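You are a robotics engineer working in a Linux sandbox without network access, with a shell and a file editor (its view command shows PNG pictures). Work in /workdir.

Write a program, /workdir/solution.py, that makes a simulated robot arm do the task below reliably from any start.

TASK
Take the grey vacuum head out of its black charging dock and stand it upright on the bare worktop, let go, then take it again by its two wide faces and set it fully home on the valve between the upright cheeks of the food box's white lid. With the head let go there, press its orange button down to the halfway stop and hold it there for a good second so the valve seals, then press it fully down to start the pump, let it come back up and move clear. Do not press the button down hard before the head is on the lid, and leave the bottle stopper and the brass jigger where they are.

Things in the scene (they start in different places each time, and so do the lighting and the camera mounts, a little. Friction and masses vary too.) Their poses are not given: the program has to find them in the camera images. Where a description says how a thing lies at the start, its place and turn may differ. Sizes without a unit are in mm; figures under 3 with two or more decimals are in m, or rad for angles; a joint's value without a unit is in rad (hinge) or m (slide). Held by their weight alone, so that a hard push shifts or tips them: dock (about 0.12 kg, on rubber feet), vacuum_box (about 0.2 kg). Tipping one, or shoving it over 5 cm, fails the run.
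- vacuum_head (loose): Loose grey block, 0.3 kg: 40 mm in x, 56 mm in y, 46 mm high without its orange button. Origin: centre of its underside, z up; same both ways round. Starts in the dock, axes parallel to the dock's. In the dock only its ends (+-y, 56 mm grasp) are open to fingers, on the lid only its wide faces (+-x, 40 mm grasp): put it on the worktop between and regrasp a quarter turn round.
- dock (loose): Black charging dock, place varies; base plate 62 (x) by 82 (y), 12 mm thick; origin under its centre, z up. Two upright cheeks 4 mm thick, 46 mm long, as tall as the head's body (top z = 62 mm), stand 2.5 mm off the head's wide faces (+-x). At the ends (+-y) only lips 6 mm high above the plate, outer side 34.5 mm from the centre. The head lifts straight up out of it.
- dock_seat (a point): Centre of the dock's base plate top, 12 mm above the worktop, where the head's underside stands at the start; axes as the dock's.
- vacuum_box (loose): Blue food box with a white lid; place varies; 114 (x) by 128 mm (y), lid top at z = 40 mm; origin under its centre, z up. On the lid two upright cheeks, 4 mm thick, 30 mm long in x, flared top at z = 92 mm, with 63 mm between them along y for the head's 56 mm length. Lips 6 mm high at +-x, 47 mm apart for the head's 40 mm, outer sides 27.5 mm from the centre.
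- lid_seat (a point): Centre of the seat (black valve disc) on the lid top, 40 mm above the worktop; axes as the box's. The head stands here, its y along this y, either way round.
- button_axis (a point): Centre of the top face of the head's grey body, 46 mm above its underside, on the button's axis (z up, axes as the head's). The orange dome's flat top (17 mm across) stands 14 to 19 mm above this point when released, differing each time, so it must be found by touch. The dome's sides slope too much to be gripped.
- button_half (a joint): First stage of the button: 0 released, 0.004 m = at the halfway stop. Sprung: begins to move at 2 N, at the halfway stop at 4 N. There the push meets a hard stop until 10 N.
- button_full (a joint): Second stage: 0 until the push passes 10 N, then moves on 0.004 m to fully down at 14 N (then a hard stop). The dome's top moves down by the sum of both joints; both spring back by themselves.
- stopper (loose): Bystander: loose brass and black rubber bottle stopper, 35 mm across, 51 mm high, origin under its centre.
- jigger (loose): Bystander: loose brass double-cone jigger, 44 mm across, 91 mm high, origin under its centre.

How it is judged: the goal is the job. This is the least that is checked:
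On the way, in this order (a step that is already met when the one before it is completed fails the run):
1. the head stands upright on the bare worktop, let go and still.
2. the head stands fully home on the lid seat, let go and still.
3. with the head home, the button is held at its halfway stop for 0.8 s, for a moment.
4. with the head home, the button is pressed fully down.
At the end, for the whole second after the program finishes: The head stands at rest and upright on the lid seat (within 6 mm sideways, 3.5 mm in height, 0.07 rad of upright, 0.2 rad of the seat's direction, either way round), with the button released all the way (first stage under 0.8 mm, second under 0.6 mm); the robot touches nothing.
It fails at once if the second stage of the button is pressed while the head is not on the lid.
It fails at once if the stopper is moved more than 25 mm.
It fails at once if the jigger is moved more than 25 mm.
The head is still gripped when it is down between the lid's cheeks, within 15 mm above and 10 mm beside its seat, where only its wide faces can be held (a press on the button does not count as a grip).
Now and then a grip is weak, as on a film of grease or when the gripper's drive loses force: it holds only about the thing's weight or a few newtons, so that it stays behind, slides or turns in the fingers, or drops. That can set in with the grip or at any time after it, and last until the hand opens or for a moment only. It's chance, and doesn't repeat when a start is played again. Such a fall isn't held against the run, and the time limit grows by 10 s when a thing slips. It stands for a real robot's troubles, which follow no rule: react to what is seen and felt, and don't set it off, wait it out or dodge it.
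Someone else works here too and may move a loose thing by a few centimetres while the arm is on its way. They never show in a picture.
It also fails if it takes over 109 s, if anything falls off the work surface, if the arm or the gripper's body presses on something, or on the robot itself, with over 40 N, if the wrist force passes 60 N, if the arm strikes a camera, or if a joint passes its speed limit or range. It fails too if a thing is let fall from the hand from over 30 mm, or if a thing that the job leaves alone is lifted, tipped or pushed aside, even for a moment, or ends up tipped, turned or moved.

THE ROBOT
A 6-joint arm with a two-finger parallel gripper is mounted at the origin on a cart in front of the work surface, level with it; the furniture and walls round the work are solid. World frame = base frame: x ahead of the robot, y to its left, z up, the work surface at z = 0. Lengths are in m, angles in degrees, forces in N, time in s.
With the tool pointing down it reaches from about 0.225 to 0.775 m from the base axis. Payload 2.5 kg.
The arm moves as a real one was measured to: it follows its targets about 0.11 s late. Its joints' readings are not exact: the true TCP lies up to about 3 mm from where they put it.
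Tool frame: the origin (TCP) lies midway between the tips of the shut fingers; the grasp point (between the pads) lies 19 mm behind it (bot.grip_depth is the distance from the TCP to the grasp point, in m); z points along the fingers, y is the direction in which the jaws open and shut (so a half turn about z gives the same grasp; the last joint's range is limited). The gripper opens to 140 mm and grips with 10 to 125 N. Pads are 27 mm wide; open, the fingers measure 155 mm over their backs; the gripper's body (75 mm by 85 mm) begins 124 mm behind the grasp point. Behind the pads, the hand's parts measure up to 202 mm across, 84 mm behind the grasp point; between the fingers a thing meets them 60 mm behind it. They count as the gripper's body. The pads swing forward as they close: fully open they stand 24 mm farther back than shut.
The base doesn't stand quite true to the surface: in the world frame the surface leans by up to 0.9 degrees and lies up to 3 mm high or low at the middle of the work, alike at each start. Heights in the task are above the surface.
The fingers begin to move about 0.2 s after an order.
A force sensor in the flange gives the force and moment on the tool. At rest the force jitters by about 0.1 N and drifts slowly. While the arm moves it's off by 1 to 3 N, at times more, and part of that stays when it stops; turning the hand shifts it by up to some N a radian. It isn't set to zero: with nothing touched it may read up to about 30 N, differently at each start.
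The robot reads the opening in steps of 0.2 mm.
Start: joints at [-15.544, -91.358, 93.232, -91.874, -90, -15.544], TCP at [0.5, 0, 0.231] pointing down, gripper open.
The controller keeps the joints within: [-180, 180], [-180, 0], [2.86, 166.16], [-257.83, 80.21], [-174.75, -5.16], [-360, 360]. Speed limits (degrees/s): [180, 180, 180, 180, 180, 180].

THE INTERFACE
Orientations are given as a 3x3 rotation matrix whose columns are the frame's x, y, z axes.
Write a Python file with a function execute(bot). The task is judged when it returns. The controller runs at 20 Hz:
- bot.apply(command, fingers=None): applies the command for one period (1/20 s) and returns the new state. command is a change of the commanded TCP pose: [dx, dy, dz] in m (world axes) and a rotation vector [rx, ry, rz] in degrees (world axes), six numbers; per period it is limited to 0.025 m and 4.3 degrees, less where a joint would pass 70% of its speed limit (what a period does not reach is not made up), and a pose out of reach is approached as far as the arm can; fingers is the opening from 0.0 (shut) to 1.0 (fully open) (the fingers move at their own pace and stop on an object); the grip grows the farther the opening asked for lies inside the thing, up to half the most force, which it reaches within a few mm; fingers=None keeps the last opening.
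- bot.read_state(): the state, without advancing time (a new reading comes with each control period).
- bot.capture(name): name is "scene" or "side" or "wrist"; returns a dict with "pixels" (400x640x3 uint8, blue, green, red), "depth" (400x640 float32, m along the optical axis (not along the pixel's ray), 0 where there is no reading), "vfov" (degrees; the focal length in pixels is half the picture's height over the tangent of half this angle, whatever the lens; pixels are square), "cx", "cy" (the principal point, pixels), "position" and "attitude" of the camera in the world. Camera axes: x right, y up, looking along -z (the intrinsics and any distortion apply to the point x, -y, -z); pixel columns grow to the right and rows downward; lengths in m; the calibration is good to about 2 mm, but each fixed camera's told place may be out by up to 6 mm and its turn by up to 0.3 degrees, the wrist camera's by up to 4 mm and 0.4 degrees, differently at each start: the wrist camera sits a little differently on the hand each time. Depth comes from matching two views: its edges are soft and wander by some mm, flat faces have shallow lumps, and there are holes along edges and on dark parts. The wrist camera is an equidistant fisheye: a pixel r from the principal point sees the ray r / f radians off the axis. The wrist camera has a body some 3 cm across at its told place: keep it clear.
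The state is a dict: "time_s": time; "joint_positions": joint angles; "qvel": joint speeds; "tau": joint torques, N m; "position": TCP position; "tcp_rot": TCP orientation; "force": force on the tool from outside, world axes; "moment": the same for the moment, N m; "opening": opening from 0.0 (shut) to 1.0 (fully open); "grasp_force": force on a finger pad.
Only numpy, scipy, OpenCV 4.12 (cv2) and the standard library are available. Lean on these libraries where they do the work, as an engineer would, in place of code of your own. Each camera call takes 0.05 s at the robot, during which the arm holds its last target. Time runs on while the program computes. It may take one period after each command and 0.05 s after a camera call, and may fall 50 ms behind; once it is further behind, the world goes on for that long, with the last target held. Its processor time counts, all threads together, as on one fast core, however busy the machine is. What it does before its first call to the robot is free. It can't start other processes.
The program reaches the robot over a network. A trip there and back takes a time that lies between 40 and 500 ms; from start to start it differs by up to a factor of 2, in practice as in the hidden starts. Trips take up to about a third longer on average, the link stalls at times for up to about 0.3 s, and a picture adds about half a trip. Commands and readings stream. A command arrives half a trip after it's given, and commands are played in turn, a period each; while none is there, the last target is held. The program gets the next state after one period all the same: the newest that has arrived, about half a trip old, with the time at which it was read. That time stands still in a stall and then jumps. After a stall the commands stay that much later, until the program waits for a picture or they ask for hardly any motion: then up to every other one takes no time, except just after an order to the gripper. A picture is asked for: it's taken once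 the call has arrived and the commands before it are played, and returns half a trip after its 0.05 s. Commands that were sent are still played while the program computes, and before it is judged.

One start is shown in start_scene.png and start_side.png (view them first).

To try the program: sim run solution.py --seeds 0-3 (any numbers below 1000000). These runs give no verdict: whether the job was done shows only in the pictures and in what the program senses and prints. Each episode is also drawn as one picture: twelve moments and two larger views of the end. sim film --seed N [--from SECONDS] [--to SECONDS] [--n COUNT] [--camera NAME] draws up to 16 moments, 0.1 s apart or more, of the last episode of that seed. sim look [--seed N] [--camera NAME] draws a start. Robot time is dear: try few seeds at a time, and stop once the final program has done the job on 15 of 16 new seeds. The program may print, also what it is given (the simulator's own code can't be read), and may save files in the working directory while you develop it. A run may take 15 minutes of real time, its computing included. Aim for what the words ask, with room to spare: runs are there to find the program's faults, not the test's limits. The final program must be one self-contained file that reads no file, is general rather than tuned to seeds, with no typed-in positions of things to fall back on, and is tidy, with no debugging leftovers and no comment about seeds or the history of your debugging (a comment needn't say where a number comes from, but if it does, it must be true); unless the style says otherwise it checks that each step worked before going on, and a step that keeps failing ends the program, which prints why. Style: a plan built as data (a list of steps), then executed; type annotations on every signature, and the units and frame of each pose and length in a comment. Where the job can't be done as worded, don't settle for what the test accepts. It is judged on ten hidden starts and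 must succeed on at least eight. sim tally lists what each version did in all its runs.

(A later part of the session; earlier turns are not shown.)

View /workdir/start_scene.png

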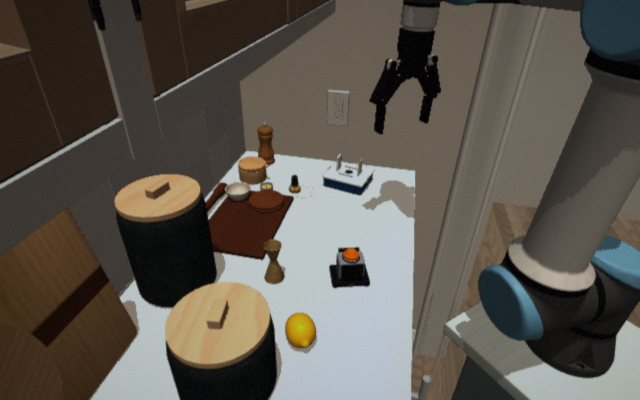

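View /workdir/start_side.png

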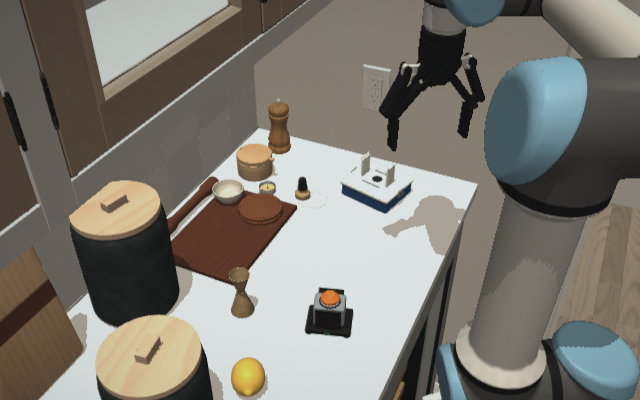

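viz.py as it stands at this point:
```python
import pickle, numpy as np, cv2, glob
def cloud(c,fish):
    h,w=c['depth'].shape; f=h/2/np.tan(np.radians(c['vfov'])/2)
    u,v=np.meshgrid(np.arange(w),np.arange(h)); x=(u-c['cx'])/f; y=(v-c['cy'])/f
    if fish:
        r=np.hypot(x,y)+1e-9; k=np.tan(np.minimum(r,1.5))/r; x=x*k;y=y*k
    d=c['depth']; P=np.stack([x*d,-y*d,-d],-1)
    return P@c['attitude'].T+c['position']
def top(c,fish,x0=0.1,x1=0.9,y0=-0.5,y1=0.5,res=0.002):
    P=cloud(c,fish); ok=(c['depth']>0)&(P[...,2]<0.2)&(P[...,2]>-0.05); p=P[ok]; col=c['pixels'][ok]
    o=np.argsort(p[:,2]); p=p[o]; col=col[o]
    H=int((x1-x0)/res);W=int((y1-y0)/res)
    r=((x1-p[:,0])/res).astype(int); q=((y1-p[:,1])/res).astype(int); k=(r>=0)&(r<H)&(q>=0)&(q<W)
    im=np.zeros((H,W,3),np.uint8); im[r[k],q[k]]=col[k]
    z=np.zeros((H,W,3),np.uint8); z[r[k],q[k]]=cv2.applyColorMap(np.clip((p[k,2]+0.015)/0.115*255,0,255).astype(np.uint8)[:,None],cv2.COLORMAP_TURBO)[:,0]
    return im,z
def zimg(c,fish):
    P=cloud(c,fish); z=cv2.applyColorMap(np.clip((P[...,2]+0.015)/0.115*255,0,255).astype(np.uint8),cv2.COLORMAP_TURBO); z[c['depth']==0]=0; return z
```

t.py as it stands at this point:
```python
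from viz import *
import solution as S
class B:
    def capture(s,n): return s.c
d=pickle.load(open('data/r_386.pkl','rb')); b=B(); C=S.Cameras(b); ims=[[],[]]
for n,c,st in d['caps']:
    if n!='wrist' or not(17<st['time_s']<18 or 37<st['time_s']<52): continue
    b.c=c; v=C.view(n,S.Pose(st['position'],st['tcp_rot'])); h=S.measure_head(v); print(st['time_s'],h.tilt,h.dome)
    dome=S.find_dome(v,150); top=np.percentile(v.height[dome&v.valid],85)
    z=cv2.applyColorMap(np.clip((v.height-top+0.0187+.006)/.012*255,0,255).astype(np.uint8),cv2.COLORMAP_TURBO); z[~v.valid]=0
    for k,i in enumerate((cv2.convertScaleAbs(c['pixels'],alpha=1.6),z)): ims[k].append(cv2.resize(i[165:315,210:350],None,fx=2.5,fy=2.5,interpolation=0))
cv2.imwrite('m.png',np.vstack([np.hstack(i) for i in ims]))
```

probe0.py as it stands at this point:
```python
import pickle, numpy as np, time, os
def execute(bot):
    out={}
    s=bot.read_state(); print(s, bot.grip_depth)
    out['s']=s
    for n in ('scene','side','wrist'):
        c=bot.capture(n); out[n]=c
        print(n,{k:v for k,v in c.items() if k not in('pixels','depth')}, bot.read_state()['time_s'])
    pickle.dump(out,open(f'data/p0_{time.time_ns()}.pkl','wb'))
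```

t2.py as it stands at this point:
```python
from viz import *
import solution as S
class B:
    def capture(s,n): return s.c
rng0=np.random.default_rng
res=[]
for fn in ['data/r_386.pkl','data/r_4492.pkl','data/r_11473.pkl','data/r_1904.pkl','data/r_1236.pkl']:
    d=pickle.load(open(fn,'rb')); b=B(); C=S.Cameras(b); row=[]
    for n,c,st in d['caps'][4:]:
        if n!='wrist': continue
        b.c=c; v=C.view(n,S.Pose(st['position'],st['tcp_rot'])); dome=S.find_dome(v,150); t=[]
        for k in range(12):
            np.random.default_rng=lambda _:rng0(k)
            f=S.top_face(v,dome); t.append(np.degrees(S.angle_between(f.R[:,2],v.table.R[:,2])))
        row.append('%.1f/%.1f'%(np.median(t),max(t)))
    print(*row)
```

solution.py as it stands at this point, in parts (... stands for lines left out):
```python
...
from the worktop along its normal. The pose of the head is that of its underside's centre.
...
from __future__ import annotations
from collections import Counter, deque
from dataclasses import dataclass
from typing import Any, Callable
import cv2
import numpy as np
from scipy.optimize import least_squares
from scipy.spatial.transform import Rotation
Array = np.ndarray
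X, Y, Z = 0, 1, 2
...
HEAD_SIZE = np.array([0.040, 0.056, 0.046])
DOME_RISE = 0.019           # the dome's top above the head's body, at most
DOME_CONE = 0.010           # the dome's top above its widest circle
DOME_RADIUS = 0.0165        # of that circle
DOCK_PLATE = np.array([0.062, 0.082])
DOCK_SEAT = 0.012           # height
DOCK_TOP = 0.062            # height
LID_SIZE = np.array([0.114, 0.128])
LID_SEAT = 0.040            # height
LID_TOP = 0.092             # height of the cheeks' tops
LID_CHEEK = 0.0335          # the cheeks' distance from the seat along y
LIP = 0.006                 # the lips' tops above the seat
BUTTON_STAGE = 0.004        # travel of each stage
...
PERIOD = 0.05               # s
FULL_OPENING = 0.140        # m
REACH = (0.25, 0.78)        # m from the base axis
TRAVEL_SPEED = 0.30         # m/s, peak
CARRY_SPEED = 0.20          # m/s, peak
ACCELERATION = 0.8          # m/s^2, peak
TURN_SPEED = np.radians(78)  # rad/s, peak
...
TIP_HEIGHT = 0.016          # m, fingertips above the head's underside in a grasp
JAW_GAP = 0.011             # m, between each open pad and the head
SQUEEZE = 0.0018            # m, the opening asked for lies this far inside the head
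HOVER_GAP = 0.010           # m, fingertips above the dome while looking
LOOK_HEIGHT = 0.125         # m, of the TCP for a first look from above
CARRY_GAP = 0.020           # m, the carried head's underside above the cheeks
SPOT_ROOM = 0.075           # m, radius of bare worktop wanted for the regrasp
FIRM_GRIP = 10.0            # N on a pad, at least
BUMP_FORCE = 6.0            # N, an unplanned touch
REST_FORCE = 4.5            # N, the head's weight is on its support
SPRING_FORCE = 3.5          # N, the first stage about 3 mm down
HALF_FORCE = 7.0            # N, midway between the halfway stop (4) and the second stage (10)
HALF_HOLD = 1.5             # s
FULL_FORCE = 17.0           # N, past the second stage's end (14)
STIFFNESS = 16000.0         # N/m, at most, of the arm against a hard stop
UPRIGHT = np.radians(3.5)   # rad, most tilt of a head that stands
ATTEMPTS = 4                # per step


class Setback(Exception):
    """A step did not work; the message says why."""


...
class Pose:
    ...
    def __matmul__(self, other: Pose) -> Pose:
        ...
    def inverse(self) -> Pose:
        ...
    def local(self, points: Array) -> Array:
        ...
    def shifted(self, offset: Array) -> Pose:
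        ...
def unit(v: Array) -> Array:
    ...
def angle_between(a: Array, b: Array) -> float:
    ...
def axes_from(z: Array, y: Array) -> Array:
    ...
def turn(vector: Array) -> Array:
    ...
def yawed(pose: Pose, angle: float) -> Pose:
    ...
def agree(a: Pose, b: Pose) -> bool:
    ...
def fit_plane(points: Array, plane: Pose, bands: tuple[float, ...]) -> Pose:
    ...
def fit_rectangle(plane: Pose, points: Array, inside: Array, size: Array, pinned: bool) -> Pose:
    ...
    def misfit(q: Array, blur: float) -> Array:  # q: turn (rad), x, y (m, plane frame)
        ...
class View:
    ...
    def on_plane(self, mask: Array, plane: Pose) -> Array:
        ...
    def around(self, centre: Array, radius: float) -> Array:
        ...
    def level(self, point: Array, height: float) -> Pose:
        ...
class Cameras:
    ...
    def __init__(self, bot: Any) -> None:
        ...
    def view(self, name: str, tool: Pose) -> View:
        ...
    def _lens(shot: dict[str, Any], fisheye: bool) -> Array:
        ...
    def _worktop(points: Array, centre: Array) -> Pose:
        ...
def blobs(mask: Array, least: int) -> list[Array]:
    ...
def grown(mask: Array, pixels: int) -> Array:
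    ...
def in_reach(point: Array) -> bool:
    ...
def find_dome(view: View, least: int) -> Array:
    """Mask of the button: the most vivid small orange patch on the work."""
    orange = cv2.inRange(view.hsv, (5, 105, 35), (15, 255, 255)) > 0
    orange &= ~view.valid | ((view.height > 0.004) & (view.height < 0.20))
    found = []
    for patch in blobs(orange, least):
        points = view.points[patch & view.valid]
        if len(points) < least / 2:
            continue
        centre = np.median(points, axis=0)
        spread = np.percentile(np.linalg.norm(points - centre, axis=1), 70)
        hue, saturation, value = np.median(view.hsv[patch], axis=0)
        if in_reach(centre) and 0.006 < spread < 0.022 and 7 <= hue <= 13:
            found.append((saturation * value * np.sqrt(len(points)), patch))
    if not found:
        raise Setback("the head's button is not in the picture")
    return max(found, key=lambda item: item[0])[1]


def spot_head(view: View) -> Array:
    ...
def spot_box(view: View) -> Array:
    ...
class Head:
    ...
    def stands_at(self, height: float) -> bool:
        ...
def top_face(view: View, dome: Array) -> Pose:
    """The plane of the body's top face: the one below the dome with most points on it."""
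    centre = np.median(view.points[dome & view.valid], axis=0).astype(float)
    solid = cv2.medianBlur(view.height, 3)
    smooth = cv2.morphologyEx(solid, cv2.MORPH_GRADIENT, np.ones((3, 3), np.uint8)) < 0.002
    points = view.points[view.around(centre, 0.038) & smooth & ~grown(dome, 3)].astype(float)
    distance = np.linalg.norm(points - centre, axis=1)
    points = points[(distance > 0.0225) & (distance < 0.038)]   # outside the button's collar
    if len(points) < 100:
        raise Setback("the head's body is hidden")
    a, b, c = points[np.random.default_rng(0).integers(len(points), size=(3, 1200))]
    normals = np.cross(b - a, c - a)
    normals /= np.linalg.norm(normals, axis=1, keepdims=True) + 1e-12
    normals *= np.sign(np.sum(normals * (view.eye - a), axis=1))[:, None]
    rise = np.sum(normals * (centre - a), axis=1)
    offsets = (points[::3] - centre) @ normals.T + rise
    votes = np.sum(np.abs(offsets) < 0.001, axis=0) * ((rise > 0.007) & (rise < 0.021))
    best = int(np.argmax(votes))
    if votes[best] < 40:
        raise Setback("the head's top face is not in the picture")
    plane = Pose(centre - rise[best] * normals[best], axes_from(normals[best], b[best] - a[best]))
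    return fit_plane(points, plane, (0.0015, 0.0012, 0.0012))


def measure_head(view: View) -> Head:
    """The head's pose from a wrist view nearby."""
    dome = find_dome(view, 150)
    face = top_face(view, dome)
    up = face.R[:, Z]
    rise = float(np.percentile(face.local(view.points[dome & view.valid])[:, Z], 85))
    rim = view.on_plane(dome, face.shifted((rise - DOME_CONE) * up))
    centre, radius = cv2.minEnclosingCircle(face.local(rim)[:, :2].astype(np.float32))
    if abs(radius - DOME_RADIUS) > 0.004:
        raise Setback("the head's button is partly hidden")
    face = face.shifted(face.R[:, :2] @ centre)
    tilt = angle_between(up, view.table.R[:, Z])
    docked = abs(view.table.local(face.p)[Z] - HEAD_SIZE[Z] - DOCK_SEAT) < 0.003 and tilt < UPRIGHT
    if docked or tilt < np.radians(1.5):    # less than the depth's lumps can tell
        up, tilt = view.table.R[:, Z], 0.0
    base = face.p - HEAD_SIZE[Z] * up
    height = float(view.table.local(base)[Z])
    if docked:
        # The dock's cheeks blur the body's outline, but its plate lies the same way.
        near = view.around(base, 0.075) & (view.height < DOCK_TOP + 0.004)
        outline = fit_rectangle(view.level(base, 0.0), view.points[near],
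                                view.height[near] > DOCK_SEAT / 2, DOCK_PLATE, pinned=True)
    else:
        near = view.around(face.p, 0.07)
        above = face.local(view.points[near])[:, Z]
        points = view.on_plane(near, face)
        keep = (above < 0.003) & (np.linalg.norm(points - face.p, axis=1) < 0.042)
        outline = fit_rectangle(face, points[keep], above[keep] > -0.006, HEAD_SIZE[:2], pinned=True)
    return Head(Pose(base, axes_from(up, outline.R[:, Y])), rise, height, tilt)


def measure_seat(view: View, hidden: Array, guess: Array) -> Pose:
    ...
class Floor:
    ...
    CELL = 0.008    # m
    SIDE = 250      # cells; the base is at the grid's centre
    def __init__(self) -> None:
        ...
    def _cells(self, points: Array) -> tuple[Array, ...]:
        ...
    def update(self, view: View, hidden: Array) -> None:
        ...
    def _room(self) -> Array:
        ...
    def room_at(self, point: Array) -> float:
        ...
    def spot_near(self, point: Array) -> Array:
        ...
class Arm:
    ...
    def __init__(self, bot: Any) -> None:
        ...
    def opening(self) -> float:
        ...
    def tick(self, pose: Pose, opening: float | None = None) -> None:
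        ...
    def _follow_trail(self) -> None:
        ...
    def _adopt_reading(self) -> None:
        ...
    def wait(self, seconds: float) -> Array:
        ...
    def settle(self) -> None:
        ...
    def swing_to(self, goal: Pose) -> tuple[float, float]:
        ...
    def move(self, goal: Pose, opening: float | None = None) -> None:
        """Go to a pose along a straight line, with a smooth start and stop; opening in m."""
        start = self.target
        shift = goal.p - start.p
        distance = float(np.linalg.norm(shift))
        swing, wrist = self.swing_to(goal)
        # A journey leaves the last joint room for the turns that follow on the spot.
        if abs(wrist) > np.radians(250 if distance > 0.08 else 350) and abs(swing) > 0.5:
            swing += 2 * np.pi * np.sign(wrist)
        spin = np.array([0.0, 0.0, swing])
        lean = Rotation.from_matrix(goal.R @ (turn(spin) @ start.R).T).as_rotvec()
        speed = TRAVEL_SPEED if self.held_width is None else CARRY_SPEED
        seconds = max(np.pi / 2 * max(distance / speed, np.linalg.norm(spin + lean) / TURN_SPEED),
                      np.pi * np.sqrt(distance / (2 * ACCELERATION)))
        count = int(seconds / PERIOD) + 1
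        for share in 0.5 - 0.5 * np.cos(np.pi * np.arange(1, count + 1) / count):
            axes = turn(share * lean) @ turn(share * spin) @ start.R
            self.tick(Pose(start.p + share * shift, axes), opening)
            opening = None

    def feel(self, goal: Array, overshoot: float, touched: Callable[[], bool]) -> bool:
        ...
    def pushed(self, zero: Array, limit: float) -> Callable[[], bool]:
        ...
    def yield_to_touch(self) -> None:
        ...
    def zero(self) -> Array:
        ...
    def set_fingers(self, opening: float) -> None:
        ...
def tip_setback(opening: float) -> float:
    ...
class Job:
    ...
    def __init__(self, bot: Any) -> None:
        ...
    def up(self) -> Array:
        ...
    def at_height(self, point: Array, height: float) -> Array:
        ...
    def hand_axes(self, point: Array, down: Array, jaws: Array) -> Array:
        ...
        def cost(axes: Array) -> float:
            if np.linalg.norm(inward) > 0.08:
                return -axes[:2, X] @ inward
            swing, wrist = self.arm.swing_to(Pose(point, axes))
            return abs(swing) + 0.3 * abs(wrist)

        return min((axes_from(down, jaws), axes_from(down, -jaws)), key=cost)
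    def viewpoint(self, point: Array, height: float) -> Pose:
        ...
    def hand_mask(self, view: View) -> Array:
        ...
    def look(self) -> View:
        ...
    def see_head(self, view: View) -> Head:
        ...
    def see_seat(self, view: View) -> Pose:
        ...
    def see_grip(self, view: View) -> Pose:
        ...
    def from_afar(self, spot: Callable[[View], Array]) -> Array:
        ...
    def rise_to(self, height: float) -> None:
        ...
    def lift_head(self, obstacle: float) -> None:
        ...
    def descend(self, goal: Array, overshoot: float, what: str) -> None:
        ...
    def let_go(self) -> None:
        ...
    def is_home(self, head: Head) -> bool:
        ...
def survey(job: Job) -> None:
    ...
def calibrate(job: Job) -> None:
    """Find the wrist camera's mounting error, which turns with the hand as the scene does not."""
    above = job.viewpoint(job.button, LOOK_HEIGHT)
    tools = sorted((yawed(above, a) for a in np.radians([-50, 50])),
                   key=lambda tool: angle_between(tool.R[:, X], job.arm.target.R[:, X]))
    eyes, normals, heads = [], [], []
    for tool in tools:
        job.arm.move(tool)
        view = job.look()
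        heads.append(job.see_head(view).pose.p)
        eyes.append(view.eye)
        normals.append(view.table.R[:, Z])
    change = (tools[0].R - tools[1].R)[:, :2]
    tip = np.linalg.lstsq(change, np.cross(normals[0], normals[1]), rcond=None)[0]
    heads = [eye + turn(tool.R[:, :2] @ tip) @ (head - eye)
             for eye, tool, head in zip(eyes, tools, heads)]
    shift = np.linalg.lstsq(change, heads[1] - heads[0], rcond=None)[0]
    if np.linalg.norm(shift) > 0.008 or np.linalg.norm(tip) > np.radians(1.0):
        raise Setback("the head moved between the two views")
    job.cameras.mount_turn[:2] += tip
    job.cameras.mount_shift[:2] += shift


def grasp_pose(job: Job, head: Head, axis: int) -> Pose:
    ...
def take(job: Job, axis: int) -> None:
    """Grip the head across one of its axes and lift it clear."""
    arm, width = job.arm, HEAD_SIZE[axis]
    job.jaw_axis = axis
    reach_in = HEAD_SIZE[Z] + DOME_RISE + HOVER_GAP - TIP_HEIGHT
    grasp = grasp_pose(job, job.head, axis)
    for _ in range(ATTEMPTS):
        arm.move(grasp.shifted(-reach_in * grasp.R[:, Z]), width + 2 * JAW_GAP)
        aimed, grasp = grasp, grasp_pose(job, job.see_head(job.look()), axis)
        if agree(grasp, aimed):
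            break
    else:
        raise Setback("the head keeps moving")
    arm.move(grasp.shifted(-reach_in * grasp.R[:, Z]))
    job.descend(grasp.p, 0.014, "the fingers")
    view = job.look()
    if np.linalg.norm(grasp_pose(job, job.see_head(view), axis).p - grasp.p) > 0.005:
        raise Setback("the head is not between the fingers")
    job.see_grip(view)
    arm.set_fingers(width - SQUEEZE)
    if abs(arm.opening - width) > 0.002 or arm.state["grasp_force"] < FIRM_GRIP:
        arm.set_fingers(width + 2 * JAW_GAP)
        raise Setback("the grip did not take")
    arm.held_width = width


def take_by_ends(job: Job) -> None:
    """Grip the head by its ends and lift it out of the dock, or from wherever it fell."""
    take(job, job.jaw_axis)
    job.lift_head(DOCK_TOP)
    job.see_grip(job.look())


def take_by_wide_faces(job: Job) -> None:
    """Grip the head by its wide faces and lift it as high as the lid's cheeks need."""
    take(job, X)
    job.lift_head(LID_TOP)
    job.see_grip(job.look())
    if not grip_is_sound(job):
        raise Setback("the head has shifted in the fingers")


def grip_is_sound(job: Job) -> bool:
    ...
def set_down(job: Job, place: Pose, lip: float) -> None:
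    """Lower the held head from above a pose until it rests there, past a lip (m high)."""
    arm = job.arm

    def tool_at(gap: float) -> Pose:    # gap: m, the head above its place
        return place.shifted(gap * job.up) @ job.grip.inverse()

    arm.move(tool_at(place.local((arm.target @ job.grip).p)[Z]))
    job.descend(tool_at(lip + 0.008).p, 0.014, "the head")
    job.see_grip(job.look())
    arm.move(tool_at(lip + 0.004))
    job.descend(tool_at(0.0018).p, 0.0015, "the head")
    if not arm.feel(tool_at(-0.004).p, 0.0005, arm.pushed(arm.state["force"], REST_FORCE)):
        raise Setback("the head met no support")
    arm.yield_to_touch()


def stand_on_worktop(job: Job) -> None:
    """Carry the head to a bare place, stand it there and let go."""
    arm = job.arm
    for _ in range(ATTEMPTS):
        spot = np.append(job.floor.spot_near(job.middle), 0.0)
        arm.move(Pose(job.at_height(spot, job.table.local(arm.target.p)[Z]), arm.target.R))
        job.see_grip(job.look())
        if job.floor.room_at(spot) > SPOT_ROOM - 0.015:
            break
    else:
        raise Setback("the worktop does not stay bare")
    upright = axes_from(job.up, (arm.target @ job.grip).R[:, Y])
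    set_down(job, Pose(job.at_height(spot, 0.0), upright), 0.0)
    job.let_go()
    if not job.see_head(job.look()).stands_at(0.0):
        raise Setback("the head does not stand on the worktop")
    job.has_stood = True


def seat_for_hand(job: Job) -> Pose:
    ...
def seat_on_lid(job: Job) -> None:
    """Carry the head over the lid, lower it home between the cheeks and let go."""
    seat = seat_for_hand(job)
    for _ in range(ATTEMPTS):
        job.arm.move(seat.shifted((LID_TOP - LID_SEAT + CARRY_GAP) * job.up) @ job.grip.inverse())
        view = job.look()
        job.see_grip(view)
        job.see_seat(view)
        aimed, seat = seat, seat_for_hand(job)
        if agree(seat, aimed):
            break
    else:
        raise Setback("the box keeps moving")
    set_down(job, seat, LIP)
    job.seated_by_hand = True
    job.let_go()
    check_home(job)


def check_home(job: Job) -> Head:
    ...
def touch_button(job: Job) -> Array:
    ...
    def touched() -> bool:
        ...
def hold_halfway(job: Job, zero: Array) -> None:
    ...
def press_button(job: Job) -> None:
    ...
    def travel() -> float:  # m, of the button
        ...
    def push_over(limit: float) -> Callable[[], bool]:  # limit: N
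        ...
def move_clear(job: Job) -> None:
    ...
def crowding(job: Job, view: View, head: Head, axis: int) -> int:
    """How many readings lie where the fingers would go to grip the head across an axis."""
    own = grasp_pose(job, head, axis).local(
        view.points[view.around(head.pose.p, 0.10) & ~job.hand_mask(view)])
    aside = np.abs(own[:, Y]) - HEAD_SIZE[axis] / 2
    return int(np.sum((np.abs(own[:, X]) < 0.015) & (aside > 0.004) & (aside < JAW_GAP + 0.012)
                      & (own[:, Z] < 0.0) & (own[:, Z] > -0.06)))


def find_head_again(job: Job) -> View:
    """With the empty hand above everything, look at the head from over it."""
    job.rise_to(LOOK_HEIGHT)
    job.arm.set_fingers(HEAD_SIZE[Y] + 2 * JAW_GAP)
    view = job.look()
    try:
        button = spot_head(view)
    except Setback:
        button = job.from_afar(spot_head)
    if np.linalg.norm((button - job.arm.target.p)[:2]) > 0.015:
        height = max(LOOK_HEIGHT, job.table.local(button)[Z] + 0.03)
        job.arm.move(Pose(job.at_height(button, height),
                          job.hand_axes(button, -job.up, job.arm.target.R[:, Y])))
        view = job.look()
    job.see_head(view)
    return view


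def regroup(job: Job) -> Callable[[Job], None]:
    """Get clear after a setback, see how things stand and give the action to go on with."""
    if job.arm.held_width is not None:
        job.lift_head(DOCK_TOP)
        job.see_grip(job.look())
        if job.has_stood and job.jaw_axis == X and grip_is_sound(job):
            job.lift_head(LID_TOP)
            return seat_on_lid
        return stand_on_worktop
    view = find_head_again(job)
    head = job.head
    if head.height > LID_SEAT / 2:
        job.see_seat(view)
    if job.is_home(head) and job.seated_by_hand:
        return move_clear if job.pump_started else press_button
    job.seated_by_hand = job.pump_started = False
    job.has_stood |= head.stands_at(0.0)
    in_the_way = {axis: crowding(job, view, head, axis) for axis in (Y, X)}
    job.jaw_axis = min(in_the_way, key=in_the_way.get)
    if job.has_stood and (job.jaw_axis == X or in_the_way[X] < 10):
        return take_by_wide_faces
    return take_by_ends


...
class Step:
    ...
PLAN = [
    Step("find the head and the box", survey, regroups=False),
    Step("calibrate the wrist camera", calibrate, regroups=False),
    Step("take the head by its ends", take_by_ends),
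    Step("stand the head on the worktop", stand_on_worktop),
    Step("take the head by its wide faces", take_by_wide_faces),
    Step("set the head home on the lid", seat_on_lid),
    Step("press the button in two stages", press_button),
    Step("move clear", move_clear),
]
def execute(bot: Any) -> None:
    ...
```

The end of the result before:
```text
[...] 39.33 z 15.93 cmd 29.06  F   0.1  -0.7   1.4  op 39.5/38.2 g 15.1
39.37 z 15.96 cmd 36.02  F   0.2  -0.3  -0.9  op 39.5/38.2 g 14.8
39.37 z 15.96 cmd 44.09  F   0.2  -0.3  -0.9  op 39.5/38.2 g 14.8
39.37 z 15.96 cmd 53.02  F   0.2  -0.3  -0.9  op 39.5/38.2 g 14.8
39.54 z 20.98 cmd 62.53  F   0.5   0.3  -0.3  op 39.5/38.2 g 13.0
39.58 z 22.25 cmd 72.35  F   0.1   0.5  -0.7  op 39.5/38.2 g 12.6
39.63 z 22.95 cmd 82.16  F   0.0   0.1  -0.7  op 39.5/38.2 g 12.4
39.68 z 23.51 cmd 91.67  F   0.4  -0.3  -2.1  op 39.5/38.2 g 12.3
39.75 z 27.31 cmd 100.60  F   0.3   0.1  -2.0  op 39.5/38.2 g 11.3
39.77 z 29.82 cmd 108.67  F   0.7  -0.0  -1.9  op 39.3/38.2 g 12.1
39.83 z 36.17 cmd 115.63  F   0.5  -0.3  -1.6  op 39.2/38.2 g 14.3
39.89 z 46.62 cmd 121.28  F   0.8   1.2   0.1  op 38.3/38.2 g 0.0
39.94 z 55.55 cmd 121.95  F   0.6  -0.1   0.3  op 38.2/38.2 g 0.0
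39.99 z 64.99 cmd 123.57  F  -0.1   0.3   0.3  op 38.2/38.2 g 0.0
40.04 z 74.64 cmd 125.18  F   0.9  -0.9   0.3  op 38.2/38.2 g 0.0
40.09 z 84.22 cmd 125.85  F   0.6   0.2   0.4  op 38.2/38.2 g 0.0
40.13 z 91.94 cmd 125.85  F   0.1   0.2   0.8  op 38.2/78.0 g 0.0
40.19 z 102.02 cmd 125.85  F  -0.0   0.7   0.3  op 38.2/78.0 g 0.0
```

```bash
cd /workdir; python3 - <<'E'
s=open('solution.py').read()
def rep(a,b):
    global s
    assert s.count(a)==1,(a,s.count(a)); s=s.replace(a,b)
rep('''    tools = sorted((yawed(above, a) for a in np.radians([-50, 50])),
                   key=lambda tool: angle_between(tool.R[:, X], job.arm.target.R[:, X]))
''','''    tools = sorted((yawed(above, a) for a in np.radians([-50, 50])),
                   key=lambda tool: -np.cos(job.arm.swing_to(tool)[1]))   # last joint nearest 0 first
''')
rep('''        if abs(wrist) > np.radians(250 if distance > 0.08 else 350) and abs(swing) > 0.5:
''','''        limit = 350 if distance < 0.08 else 190 if self.held_width is None else 260     # degrees
        if abs(wrist) > np.radians(limit) and abs(swing) > 0.5:
''')
open('solution.py','w').write(s)
E
cat > inj.txt <<'E'

_apply=_Rec.apply
_job=[None]
_J=Job.__init__
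def _init(self,b): _J(self,b); _job[0]=self
Job.__init__=_init
def _inj(s,c,f=None):
    j=_job[0]; n=getattr(s,'n',0)
    if n==0 and j.arm.held_width is not None:
        p=j.arm.target.p; ds=np.linalg.norm((p-j.seat.p)[:2]); dm=np.linalg.norm((p-j.middle)[:2]); w=j.arm.held_width
        if eval(COND): s.n=n=1; s.f0=s.f; f=(w+0.003)/0.14; print('INJECT',j.arm.state['time_s'])
    elif 0<n<8:
        s.n+=1
        if s.n==8: f=s.f0
    return _apply(s,c,f)
_Rec.apply=_inj
E
cat > inj.sh <<'E'
(cat solution.py wrap.txt inj.txt; echo "COND='$2'") > devi.py; sim run devi.py --seeds $1 > outi.txt
awk '/^seed|peaks/{print} /INJECT/{k=14} k>0{print;k--;next} /Done|Giving| s, |rec /{print}' outi.txt | sed 's/peaks (.*limit): //'
E
sh inj.sh 21 'w>0.05 and dm<0.09'; sh inj.sh 22 'w<0.05 and ds<0.002 and p[2]<0.12';
```

```text
seed 21: ran (74.11 s, 1.43 s of it while the program computed)
seed 21: ran (74.11 s, 1.43 s of it while the program computed)
  {'wrist_N': 22.49, 'joint_speed': 0.52}
    INJECT 18.0333
    18.9 s, stand the head on the worktop: the head slipped out of the fingers
         21.2 see_head [493.2 108.8  -0.1] yaw 116.0 h 0.1 tilt 0.0 dome 17.6
         22.5 see_head [493.3 108.6  -0.1] yaw 116.0 h 0.1 tilt 0.0 dome 17.7
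         25.4 see_head [493.5 108.6  -0.2] yaw 116.6 h 0.1 tilt 0.0 dome 17.7
         25.4 see_head [493.5 108.6  -0.2] yaw 116.6 h 0.1 tilt 0.0 dome 17.7
         25.4 see_grip [ 0.1 -0.1 13.5] tilt 0.0 open 78.0 F 0.0
         27.6 see_head [491.5 108.6  83.6] yaw 118.5 h 83.8 tilt 0.0 dome 17.8
         27.6 see_grip [-0.7  0.7 14.1] tilt 0.0 open 55.1 F 25.7
      ok take_by_ends 21.2-27.6 delay 0.37 padF 25.7 
         28.9 see_head [522.5  43.7  83.8] yaw 118.1 h 84.0 tilt 0.0 dome 17.7
         28.9 see_grip [-0.3  0.5 14. ] tilt -0.0 open 55.1 F 25.7
         32.2 see_head [524.   43.9   7.8] yaw 117.2 h 8.1 tilt 0.0 dome 17.8
         32.2 see_grip [-0.2  0.5 14. ] tilt 0.0 open 55.1 F 25.7
    Done: the head is home on the lid and the pump is started.
    rec 6429 q6 -139 119
seed 21 drawn, picture: /workdir/pics/film_31_21.png
seed 22: ran (82.43 s, 1.95 s of it while the program computed)
seed 22: ran (82.43 s, 1.95 s of it while the program computed)
  {'wrist_N': 24.48, 'joint_speed': 0.49}
    INJECT 43.225
    44.1 s, set the head home on the lid: the head slipped out of the fingers
         45.5 see_head [425.4 190.7  38.7] yaw 153.7 h 39.8 tilt 0.0 dome 15.7
         45.5 see_seat [425.4 190.8  38.9] yaw 155.3
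         46.8 see_head [424.9 190.5  38.5] yaw 155.6 h 39.6 tilt 0.0 dome 15.9
         50.3 see_head [425.5 190.8  38.3] yaw 154.7 h 39.7 tilt 0.0 dome 16.2
         50.3 see_head [425.5 190.8  38.3] yaw 154.7 h 39.7 tilt 0.0 dome 16.2
         50.3 see_grip [-0.5 -0.4 15.1] tilt 0.0 open 61.9 F 0.0
         52.6 see_head [424.4 190.7 111. ] yaw 156.0 h 112.0 tilt 0.0 dome 16.2
         52.6 see_grip [-0.5 -0.  15.6] tilt 0.0 open 39.2 F 25.1
      ok take_by_wide_faces 45.5-52.6 delay 0.40 padF 25.1 
         53.4 see_head [424.5 190.6 110.9] yaw 157.3 h 111.9 tilt 0.0 dome 16.2
         53.4 see_grip [-0.6  0.1 15.6] tilt 0.0 open 39.2 F 25.1
         53.4 see_seat [426.7 190.8  39. ] yaw 155.0
    Done: the head is home on the lid and the pump is started.
    rec 3894 q6 -203 124
seed 22 drawn, picture: /workdir/pics/film_32_22.png
```

```bash
cd /workdir; python3 - <<'E'
s=open('solution.py').read()
def rep(a,b):
    global s
    assert s.count(a)==1,(a,s.count(a)); s=s.replace(a,b)
rep('''    own = grasp_pose(job, head, axis).local(
        view.points[view.around(head.pose.p, 0.10) & ~job.hand_mask(view)])
''','''    near = view.around(head.pose.p, 0.10)
    body = near.copy()
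    body[near] = np.all(np.abs(head.pose.local(view.points[near]) - [0.0, 0.0, 0.04])
                        < [HEAD_SIZE[X] / 2, HEAD_SIZE[Y] / 2, 0.03], axis=1)
    others = near & ~grown(body, 4) & ~job.hand_mask(view)  # without the head's soft edge
    own = grasp_pose(job, head, axis).local(view.points[others])
''')
open('solution.py','w').write(s)
w=open('wrap.txt').read()
w=w.replace("def execute(bot):","""_cr=crowding
def crowding(*a):
    r=_cr(*a); print('    crowding',a[-1],r); return r
def execute(bot):""")
open('wrap.txt','w').write(w)
E
sed -i 's/\/^seed|peaks\/{print}/\/^seed|peaks\/{print;next}/' inj.sh
sh inj.sh 21 'w>0.05 and dm<0.09'; sh inj.sh 23 'w<0.05 and ds<0.07'; sh inj.sh 24 'w<0.05 and ds<0.012'
```

```text
seed 21: ran (57.87 s, 1.02 s of it while the program computed)
  {'wrist_N': 22.19, 'joint_speed': 0.52}
    INJECT 17.7667
    18.6 s, stand the head on the worktop: the head slipped out of the fingers
         21.0 see_head [491.6 105.7  -0.2] yaw 114.4 h -0.0 tilt 0.0 dome 17.7
        crowding 1 0
        crowding 0 0
         23.4 see_head [492.3 106.   -0.1] yaw 116.2 h 0.1 tilt 0.0 dome 17.5
         26.3 see_head [492.2 106.   -0.2] yaw 114.8 h 0.1 tilt 0.0 dome 17.7
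         26.3 see_head [492.2 106.   -0.2] yaw 114.8 h 0.1 tilt 0.0 dome 17.7
         26.3 see_grip [-0.1 -0.  15. ] tilt -0.0 open 61.9 F 0.0
         28.7 see_head [491.  105.5 112.2] yaw 114.5 h 112.3 tilt 0.0 dome 17.7
         28.7 see_grip [-0.1  0.1 15.5] tilt -0.0 open 39.2 F 25.0
      ok take_by_wide_faces 21.0-28.7 delay 0.37 padF 25.0 
         31.1 see_head [605.8 -67.9 111.8] yaw 128.0 h 111.8 tilt 0.0 dome 17.7
         31.1 see_grip [-0.5  0.  15.5] tilt 0.2 open 39.2 F 25.0
    Done: the head is home on the lid and the pump is started.
    rec 6429 q6 -139 120
seed 21 drawn, picture: /workdir/pics/film_33_21.png
seed 23: stopped at 42.02 s: the arm or the gripper's body pressed on something with over 40 N (arm wrist2 on upper_cabinet_c35) (42.02 s, 0.96 s of it while the program computed)
  {'wrist_N': 13.75, 'joint_speed': 0.54}; upsets: ['vacuum_box was moved 27 mm at 2.0 s']
    INJECT 36.7833
    37.6 s, set the head home on the lid: the head slipped out of the fingers
    40.3 s, set the head home on the lid: the head's button is not in the picture
    rec 12592 q6 -209 128
seed 23 drawn, picture: /workdir/pics/film_34_23.png
1 run
seed 24: ran (82.55 s, 1.96 s of it while the program computed)
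  {'wrist_N': 24.66, 'joint_speed': 0.51}; upsets: ['vacuum_box was moved 35 mm at 2.4 s']
    INJECT 40.625
         41.1 see_head [330.9 237.7  74.1] yaw 109.7 h 76.1 tilt 3.6 dome 5.6
    41.1 s, set the head home on the lid: the head is not between the fingers
    41.7 s, set the head home on the lid: the head slipped out of the fingers
         43.7 see_head [337.7 240.7  70.8] yaw 110.4 h 72.7 tilt 14.0 dome 9.8
         43.7 see_seat [344.  243.   38.2] yaw 112.5
        crowding 1 594
        crowding 0 0
         44.8 see_head [347.7 244.4  69.7] yaw 111.1 h 71.2 tilt 25.9 dome 14.9
         45.8 see_head [354.3 247.3  70.9] yaw 112.0 h 72.2 tilt 33.6 dome 17.9
         49.9 see_head [354.3 247.6  70.4] yaw 111.2 h 72.1 tilt 33.7 dome 17.8
         49.9 see_head [354.3 247.6  70.4] yaw 111.2 h 72.1 tilt 33.7 dome 17.8
         49.9 see_grip [-0.2 -0.4 15.3] tilt -0.1 open 61.9 F 0.0
         52.2 see_head [353.9 247.2 112.5] yaw 113.2 h 114.0 tilt 33.8 dome 17.7
    Done: the head is home on the lid and the pump is started.
    rec 1393 q6 -200 58
seed 24 drawn, picture: /workdir/pics/film_35_24.png
```

```bash
cd /workdir; sim film --seed 23 --from 36.5 --to 42 --n 8 --camera side; sim film --seed 24 --from 40.5 --to 56 --n 8 --camera side; cat > t.py <<'E'
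from viz import *
import solution as S
class B:
    def capture(s,n): return s.c
ims=[]
for r,a,bb in ((12592,37,50),(1393,41,46.5)):
  d=pickle.load(open(f'data/r_{r}.pkl','rb')); b=B(); C=S.Cameras(b)
  for n,c,st in d['caps']:
    if a<st['time_s']<bb:
        b.c=c; v=C.view(n,S.Pose(st['position'],st['tcp_rot']))
        try: p=S.spot_head(v)
        except S.Setback as e: p=e
        print(r,n,st['time_s'],st['position'].round(3),p); ims.append(c['pixels'])
  if r==12592: print(d['log'][-1][0]['position'],d['log'][-1][1])
ims=ims[:8]+[ims[0]*0]*(8-len(ims))
cv2.imwrite('m.png',np.vstack([np.hstack(ims[i:i+2]) for i in (0,2,4,6)]))
E
python3 t.py
```

View /workdir/m.png

```text
picture: /workdir/pics/part_0_23.png
picture: /workdir/pics/part_1_24.png
12592 wrist 38.8917 [ 0.637 -0.023  0.13 ] the head's button is not in the picture
12592 side 39.1333 [ 0.637 -0.023  0.13 ] [0.60029191 0.09114483 0.00439087]
12592 wrist 40.675 [0.599 0.091 0.127] [0.7137621  0.22606808 0.01778686]
12592 wrist 41.2833 [0.599 0.091 0.127] [0.71517801 0.22822189 0.01718554]
[0.61868079 0.11414154 0.12777539] [0.67631251 0.18402357 0.12842819]
1393 wrist 41.4917 [0.347 0.243 0.126] [0.3323319  0.24157861 0.12325855]
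1393 wrist 42.95 [0.347 0.243 0.126] [0.33233264 0.24177943 0.12320162]
1393 wrist 44.1083 [0.331 0.237 0.153] [0.32999289 0.24080047 0.12269455]
1393 wrist 45.25 [0.32  0.234 0.142] [0.32728091 0.23936251 0.12283608]
1393 wrist 46.225 [0.317 0.233 0.136] [0.32515445 0.23846772 0.12335998]
```

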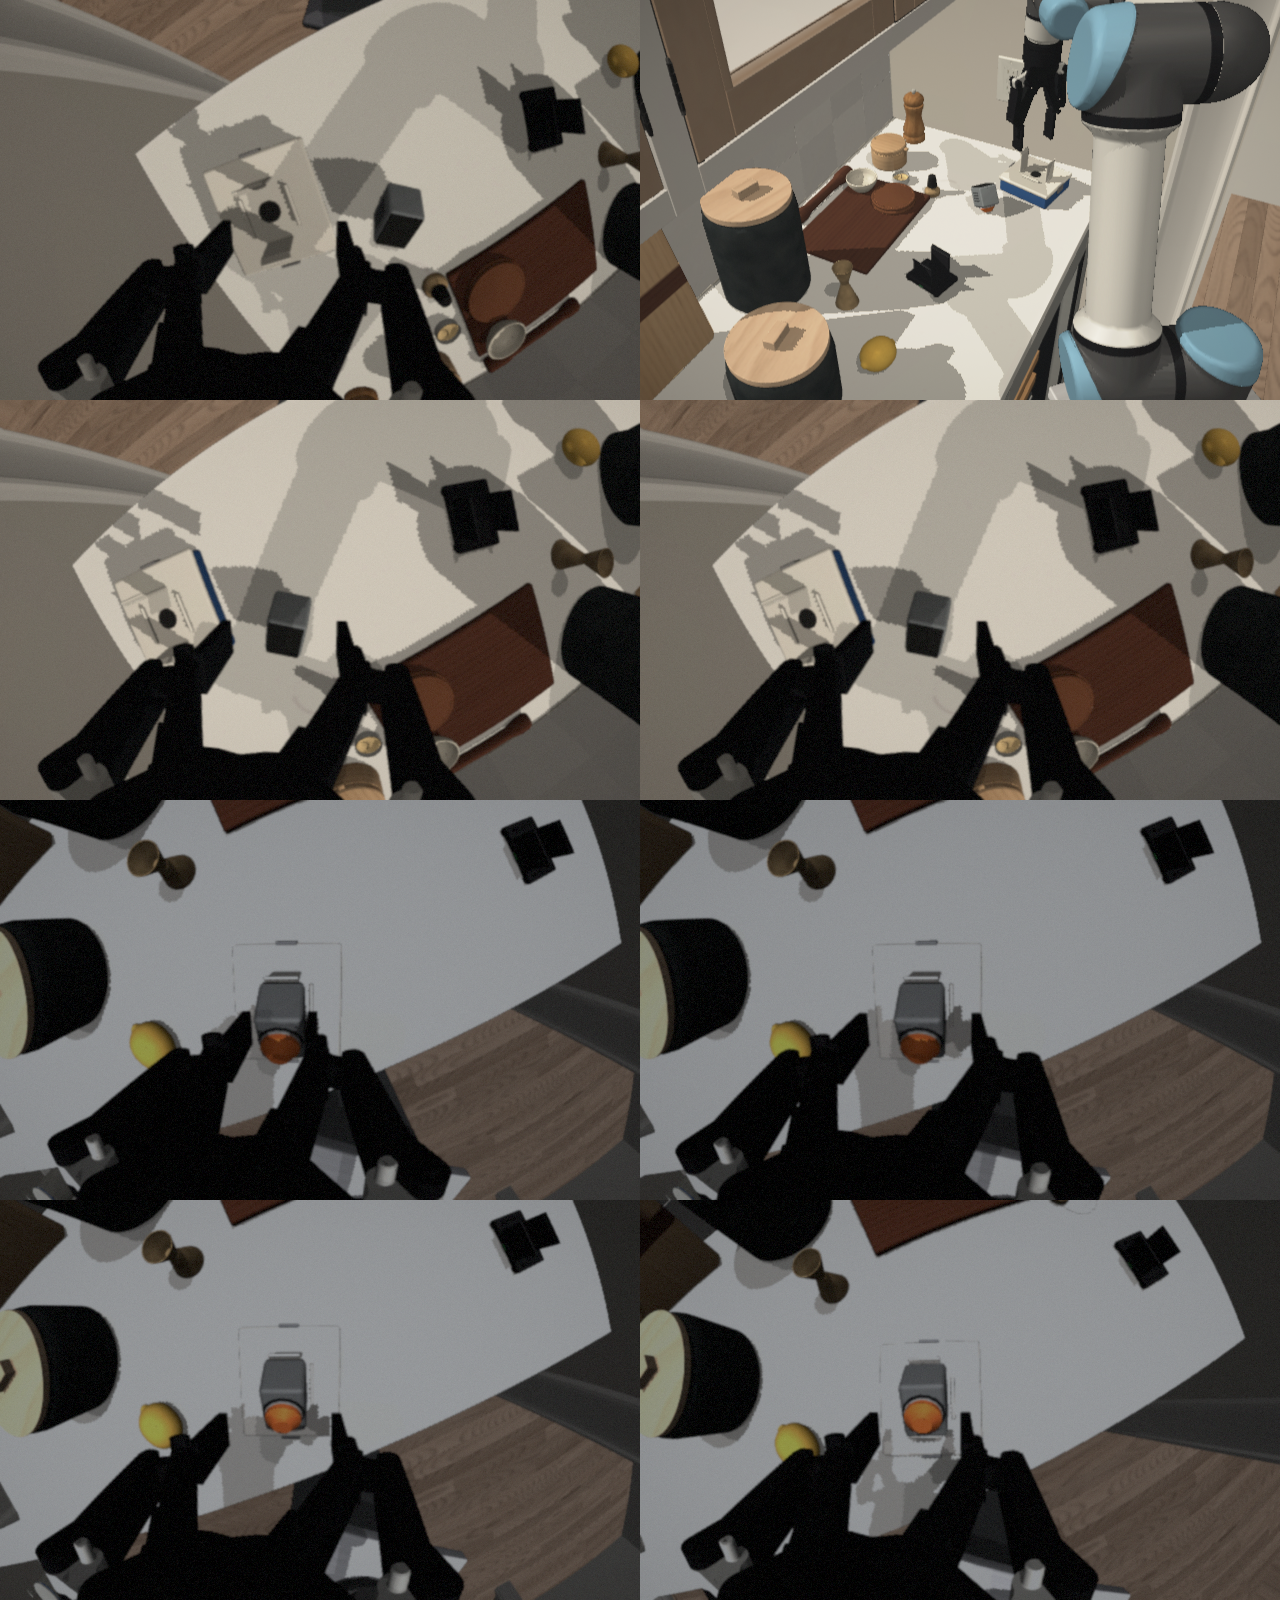

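```bash
cd /workdir; python3 - <<'E'
s=open('solution.py').read()
def rep(a,b):
    global s
    assert s.count(a)==1,(a,s.count(a)); s=s.replace(a,b)
rep('''    smooth = cv2.morphologyEx(solid, cv2.MORPH_GRADIENT, np.ones((3, 3), np.uint8)) < 0.002
''','''    smooth = np.abs(solid - cv2.blur(solid, (5, 5))) < 0.0006
''')
rep('''        if in_reach(centre) and 0.006 < spread < 0.022 and 7 <= hue <= 13:
''','''        raised = view.table.local(centre)[Z] > 0.035
        if raised and in_reach(centre) and 0.006 < spread < 0.022 and 7 <= hue <= 13:
''')
rep('''the most vivid small orange patch on the work."""''','''the most vivid small orange patch above the work."""''')
rep('''"the head's button is not in the picture"''','''"no button in sight: the head is hidden or has fallen over"''')
rep('''    rim = view.on_plane(dome''','''    if not DOME_RISE - 0.008 < rise < DOME_RISE + 0.003:
        raise Setback("the head's top face cannot be made out")
    rim = view.on_plane(dome''')
open('solution.py','w').write(s)
E
cat > t.py <<'E'
from viz import *
import solution as S
class B:
    def capture(s,n): return s.c
d=pickle.load(open(f'data/r_1393.pkl','rb')); b=B(); C=S.Cameras(b); ims=[]
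for n,c,st in d['caps']:
    if 41<st['time_s']<53:
        b.c=c; v=C.view(n,S.Pose(st['position'],st['tcp_rot']))
        try: h=S.measure_head(v); print(np.degrees(h.tilt),h.dome,h.pose.p)
        except S.Setback as e: print(e)
E
python3 t.py; sed -i "s/,'data\/r_1236.pkl'//" t2.py; python3 t2.py
```

```text
the head's top face cannot be made out
the head's top face cannot be made out
19.74384229404977 0.012295106510793333 [0.34371221 0.24795192 0.06968749]
33.309494684030106 0.017674685040938 [0.3556729  0.25351557 0.07159453]
33.89484789272766 0.017982610108756666 [0.35591501 0.25246857 0.07238462]
33.87411682128219 0.017845824690494533 [0.35552138 0.25238263 0.07216185]
33.43192513619155 0.017601121930258798 [0.35454747 0.25166565 0.11413849]
0.1/0.2 0.2/0.4 1.1/1.2 1.0/1.3 0.8/0.9 0.6/0.6 0.8/0.9 0.4/0.4 0.3/0.3 0.3/0.3 0.6/0.9 3.5/3.6 0.3/0.3 0.4/0.5 0.5/0.5
0.6/0.8 0.4/0.4 0.3/0.3 0.7/0.9 1.1/1.1 0.9/1.0 1.0/1.0 0.3/0.3 0.7/0.7 0.6/0.6 0.7/0.7 1.0/1.0 0.7/0.7 0.4/0.5 0.7/0.7
0.3/0.3 0.4/0.4 0.5/0.6 1.0/1.1 0.8/0.9 0.8/0.9 0.9/1.0 0.4/0.5 0.3/0.3 0.5/0.5 0.6/0.6 0.4/0.4 0.2/0.3 0.4/0.4 0.5/0.5
0.7/0.8 0.5/0.7 1.0/1.2 1.0/1.1 0.9/1.2 1.2/1.4 0.9/0.9 0.9/0.9 1.0/1.1 1.0/1.1 0.8/0.9 0.4/0.4 0.3/0.3 0.5/0.5 0.3/0.3 0.4/0.4 0.5/0.5 0.5/0.5
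```

```bash
cd /workdir; python3 - <<'E'
s=open('solution.py').read()
def rep(a,b):
    global s
    assert s.count(a)==1,(a,s.count(a)); s=s.replace(a,b)
def between(a,b,new):
    global s
    i=s.index(a); j=s.index(b,i) if b else len(s)
    s=s[:i]+new+s[j:]
rep("tilt < np.radians(1.5):    #","tilt < np.radians(2):   #")
rep("ATTEMPTS = 4 ","ATTEMPTS = 5 ")
rep('''            if np.linalg.norm(inward) > 0.08:
                return -axes[:2, X] @ inward
            swing, wrist = self.arm.swing_to(Pose(point, axes))
''','''            swing, wrist = self.arm.swing_to(Pose(point, axes))
            if np.linalg.norm(inward) > 0.09:
                return 0.08 * abs(swing) - axes[:2, X] @ unit(inward)
''')
rep("limit = 350 if distance < 0.08 else 190 if self.held_width is None else 260     # degrees","limit = 190 if distance > 0.08 and self.held_width is None else 320     # degrees")
rep("# A journey leaves the last joint room for the turns that follow on the spot.","# Turn the long way if need be; the empty hand arrives with room for further turns.")
rep('''    view = job.look()
    if np.linalg.norm(grasp_pose(job, job.see_head(view), axis).p - grasp.p) > 0.005:
        raise Setback("the head is not between the fingers")
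    job.see_grip(view)
''','''    job.see_grip(job.look())
    if np.linalg.norm(grasp_pose(job, job.head, axis).p - grasp.p) > 0.005:
        raise Setback("the head is not midway between the fingers")
''')
rep('''    if not arm.feel(tool_at(-0.004).p, 0.0005, arm.pushed(arm.state["force"], REST_FORCE)):
        raise Setback("the head met no support")
    arm.yield_to_touch()
''','''    if arm.feel(tool_at(-0.003).p, 0.0005, arm.pushed(arm.state["force"], REST_FORCE)):
        arm.yield_to_touch()
    elif not job.see_head(job.look()).stands_at(job.table.local(place.p)[Z]):
        # A weak grip passes on no push, so the picture has the last word.
        raise Setback("the head met no support")
''')
rep('''    for _ in range(ATTEMPTS):
        spot = np.append(job.floor.spot_near(job.middle), 0.0)
''','''    job.lift_head(DOCK_TOP)
    wanted = job.middle - 0.04 * unit(job.middle)   # toward the robot, out from the furniture
    for _ in range(ATTEMPTS):
        spot = np.append(job.floor.spot_near(wanted), 0.0)
''')
rep('''    seat = seat_for_hand(job)
    for _ in range(ATTEMPTS):
''','''    job.lift_head(LID_TOP)
    seat = seat_for_hand(job)
    # Turn first: that keeps the time over the box's edge, where a drop topples the head, short.
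    job.arm.move(Pose(job.arm.target.p, (seat @ job.grip.inverse()).R))
    for _ in range(ATTEMPTS):
''')
rep('''            job.lift_head(LID_TOP)
            return seat_on_lid''','''            return seat_on_lid''')
between("def find_head_again(","def regroup(",'''def find_head_again(job: Job) -> View:
    """Raise the empty hand and measure the head from above, from a second side if need be."""
    arm = job.arm
    job.rise_to(LOOK_HEIGHT)
    arm.set_fingers(HEAD_SIZE[Y] + 2 * JAW_GAP)
    try:
        button = spot_head(job.look())
    except Setback:
        button = job.from_afar(spot_head)
    if np.linalg.norm((button - arm.target.p)[:2]) > 0.15:
        raise Setback("the head is not near where it was lost")
    above = job.at_height(button, max(LOOK_HEIGHT, job.table.local(button)[Z] + 0.03))

    def look_with(jaws: Array) -> View:
        job.rise_to(job.table.local(above)[Z])
        arm.move(Pose(above, job.hand_axes(above, -job.up, jaws)))
        view = job.look()
        job.see_head(view)
        return view

    try:
        return look_with(arm.target.R[:, Y])
    except Setback:
        return look_with(arm.target.R[:, X])


''')
open('solution.py','w').write(s)
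E
sh inj.sh 24 'w<0.05 and ds<0.012'; sh inj.sh 23 'w<0.05 and ds<0.08';  sh inj.sh 25 'w>0.05 and p[2]>0.07';  sh inj.sh 26 'w<0.05 and ds>0.1 and p[2]>0.12'
```

```text
seed 24: ran (81.68 s, 1.6 s of it while the program computed)
  {'wrist_N': 24.76, 'joint_speed': 0.51}; upsets: ['vacuum_box was moved 35 mm at 2.4 s']
    INJECT 41.1333
         41.6 see_head [343.9 245.1  39.9] yaw 113.1 h 41.7 tilt 2.5 dome 17.5
    41.6 s, set the head home on the lid: the head is not between the fingers
    42.2 s, set the head home on the lid: the head slipped out of the fingers
         44.2 see_head [348.4 253.3  39.9] yaw 111.0 h 41.7 tilt 6.6 dome 17.4
         44.2 see_seat [348.2 246.   38.2] yaw 112.3
        crowding 1 497
        crowding 0 0
         45.4 see_head [348.6 253.4  39.8] yaw 110.9 h 41.7 tilt 6.7 dome 17.6
         48.7 see_head [348.8 253.5  39.5] yaw 110.8 h 41.7 tilt 6.6 dome 17.7
         48.7 see_grip [ 0.2 -0.1 15.1] tilt 0.3 open 61.9 F 0.0
         51.0 see_head [347.9 252.9 110.2] yaw 112.2 h 112.1 tilt 6.7 dome 17.7
         51.0 see_grip [ 0.   0.4 15.6] tilt 0.5 open 39.2 F 25.2
      ok take_by_wide_faces 44.2-51.0 delay 0.44 padF 25.2 
    Done: the head is home on the lid and the pump is started.
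    rec 1393 q6 -200 58
seed 24 drawn, picture: /workdir/pics/film_36_24.png
seed 23: ran (45.86 s, 1.0 s of it while the program computed)
  {'wrist_N': 9.22, 'joint_speed': 0.54}; upsets: ['vacuum_box was moved 27 mm at 1.9 s']
    INJECT 38.5167
    39.5 s, set the head home on the lid: the head slipped out of the fingers
    40.4 s, set the head home on the lid: no button in sight: the head is hidden or has fallen over
    41.5 s, set the head home on the lid: no button in sight: the head is hidden or has fallen over
    42.7 s, set the head home on the lid: no button in sight: the head is hidden or has fallen over
    43.7 s, set the head home on the lid: no button in sight: the head is hidden or has fallen over
    Giving up: cannot set the head home on the lid.
    rec 12592 q6 -223 128
seed 23 drawn, picture: /workdir/pics/film_37_23.png
1 run
seed 25: ran (90.6 s, 1.72 s of it while the program computed)
  {'wrist_N': 22.87, 'joint_speed': 0.48}
    18.0 s, take the head by its ends: the grip did not take
    INJECT 26.0833
         26.6 see_head [420.4 133.1  11.1] yaw 116.2 h 12.4 tilt 0.0 dome 17.2
    26.6 s, take the head by its ends: the head is not between the fingers
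    27.2 s, take the head by its ends: the head slipped out of the fingers
         29.5 see_head [420.5 132.8  11.2] yaw 114.5 h 12.4 tilt 0.0 dome 17.2
        crowding 1 0
        crowding 0 320
         30.6 see_head [420.4 132.9  11.2] yaw 115.9 h 12.4 tilt 0.0 dome 17.3
         33.9 see_head [420.7 133.1  11.1] yaw 114.2 h 12.4 tilt 0.0 dome 17.3
         33.9 see_grip [-0.  -0.3 13.5] tilt 0.0 open 78.0 F 0.0
         36.0 see_head [419.6 131.9  82.4] yaw 112.6 h 83.6 tilt 0.0 dome 17.2
         36.0 see_grip [ 0.6  0.4 14.2] tilt 0.0 open 55.6 F 40.7
      ok take_by_ends 29.5-36.0 delay 0.42 padF 40.7 
         38.0 see_head [474.8  35.8  82.7] yaw 113.8 h 83.9 tilt 0.0 dome 17.4
    Done: the head is home on the lid and the pump is started.
    rec 1204 q6 -151 96
seed 25 drawn, picture: /workdir/pics/film_38_25.png
seed 26: ran (79.13 s, 1.61 s of it while the program computed)
  {'wrist_N': 21.37, 'joint_speed': 0.49}
    INJECT 35.4167
         35.8 see_head [485.9  86.3  20.1] yaw 144.1 h 20.5 tilt 4.4 dome 13.2
    35.8 s, take the head by its wide faces: the head is not between the fingers
         36.5 see_head [484.4  89.6  -0.4] yaw 145.6 h -0.1 tilt 0.0 dome 14.9
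    36.5 s, take the head by its wide faces: the head is not between the fingers
    37.0 s, take the head by its wide faces: the head slipped out of the fingers
         38.7 see_head [484.   89.9  -0.4] yaw 142.7 h -0.1 tilt 0.0 dome 15.0
        crowding 1 0
        crowding 0 0
         39.9 see_head [484.6  89.8  -0.4] yaw 143.6 h -0.0 tilt 0.0 dome 14.9
         42.9 see_head [484.5  89.7  -0.5] yaw 142.9 h 0.0 tilt 0.0 dome 15.0
         42.9 see_grip [-0.1  0.  14.9] tilt -0.0 open 61.9 F 0.0
         45.2 see_head [483.1  89.4 112. ] yaw 143.0 h 112.3 tilt 0.0 dome 15.1
         45.2 see_grip [-0.2 -0.3 15.4] tilt -0.0 open 39.2 F 24.8
    Done: the head is home on the lid and the pump is started.
    rec 5244 q6 -219 93
seed 26 drawn, picture: /workdir/pics/film_39_26.png
```

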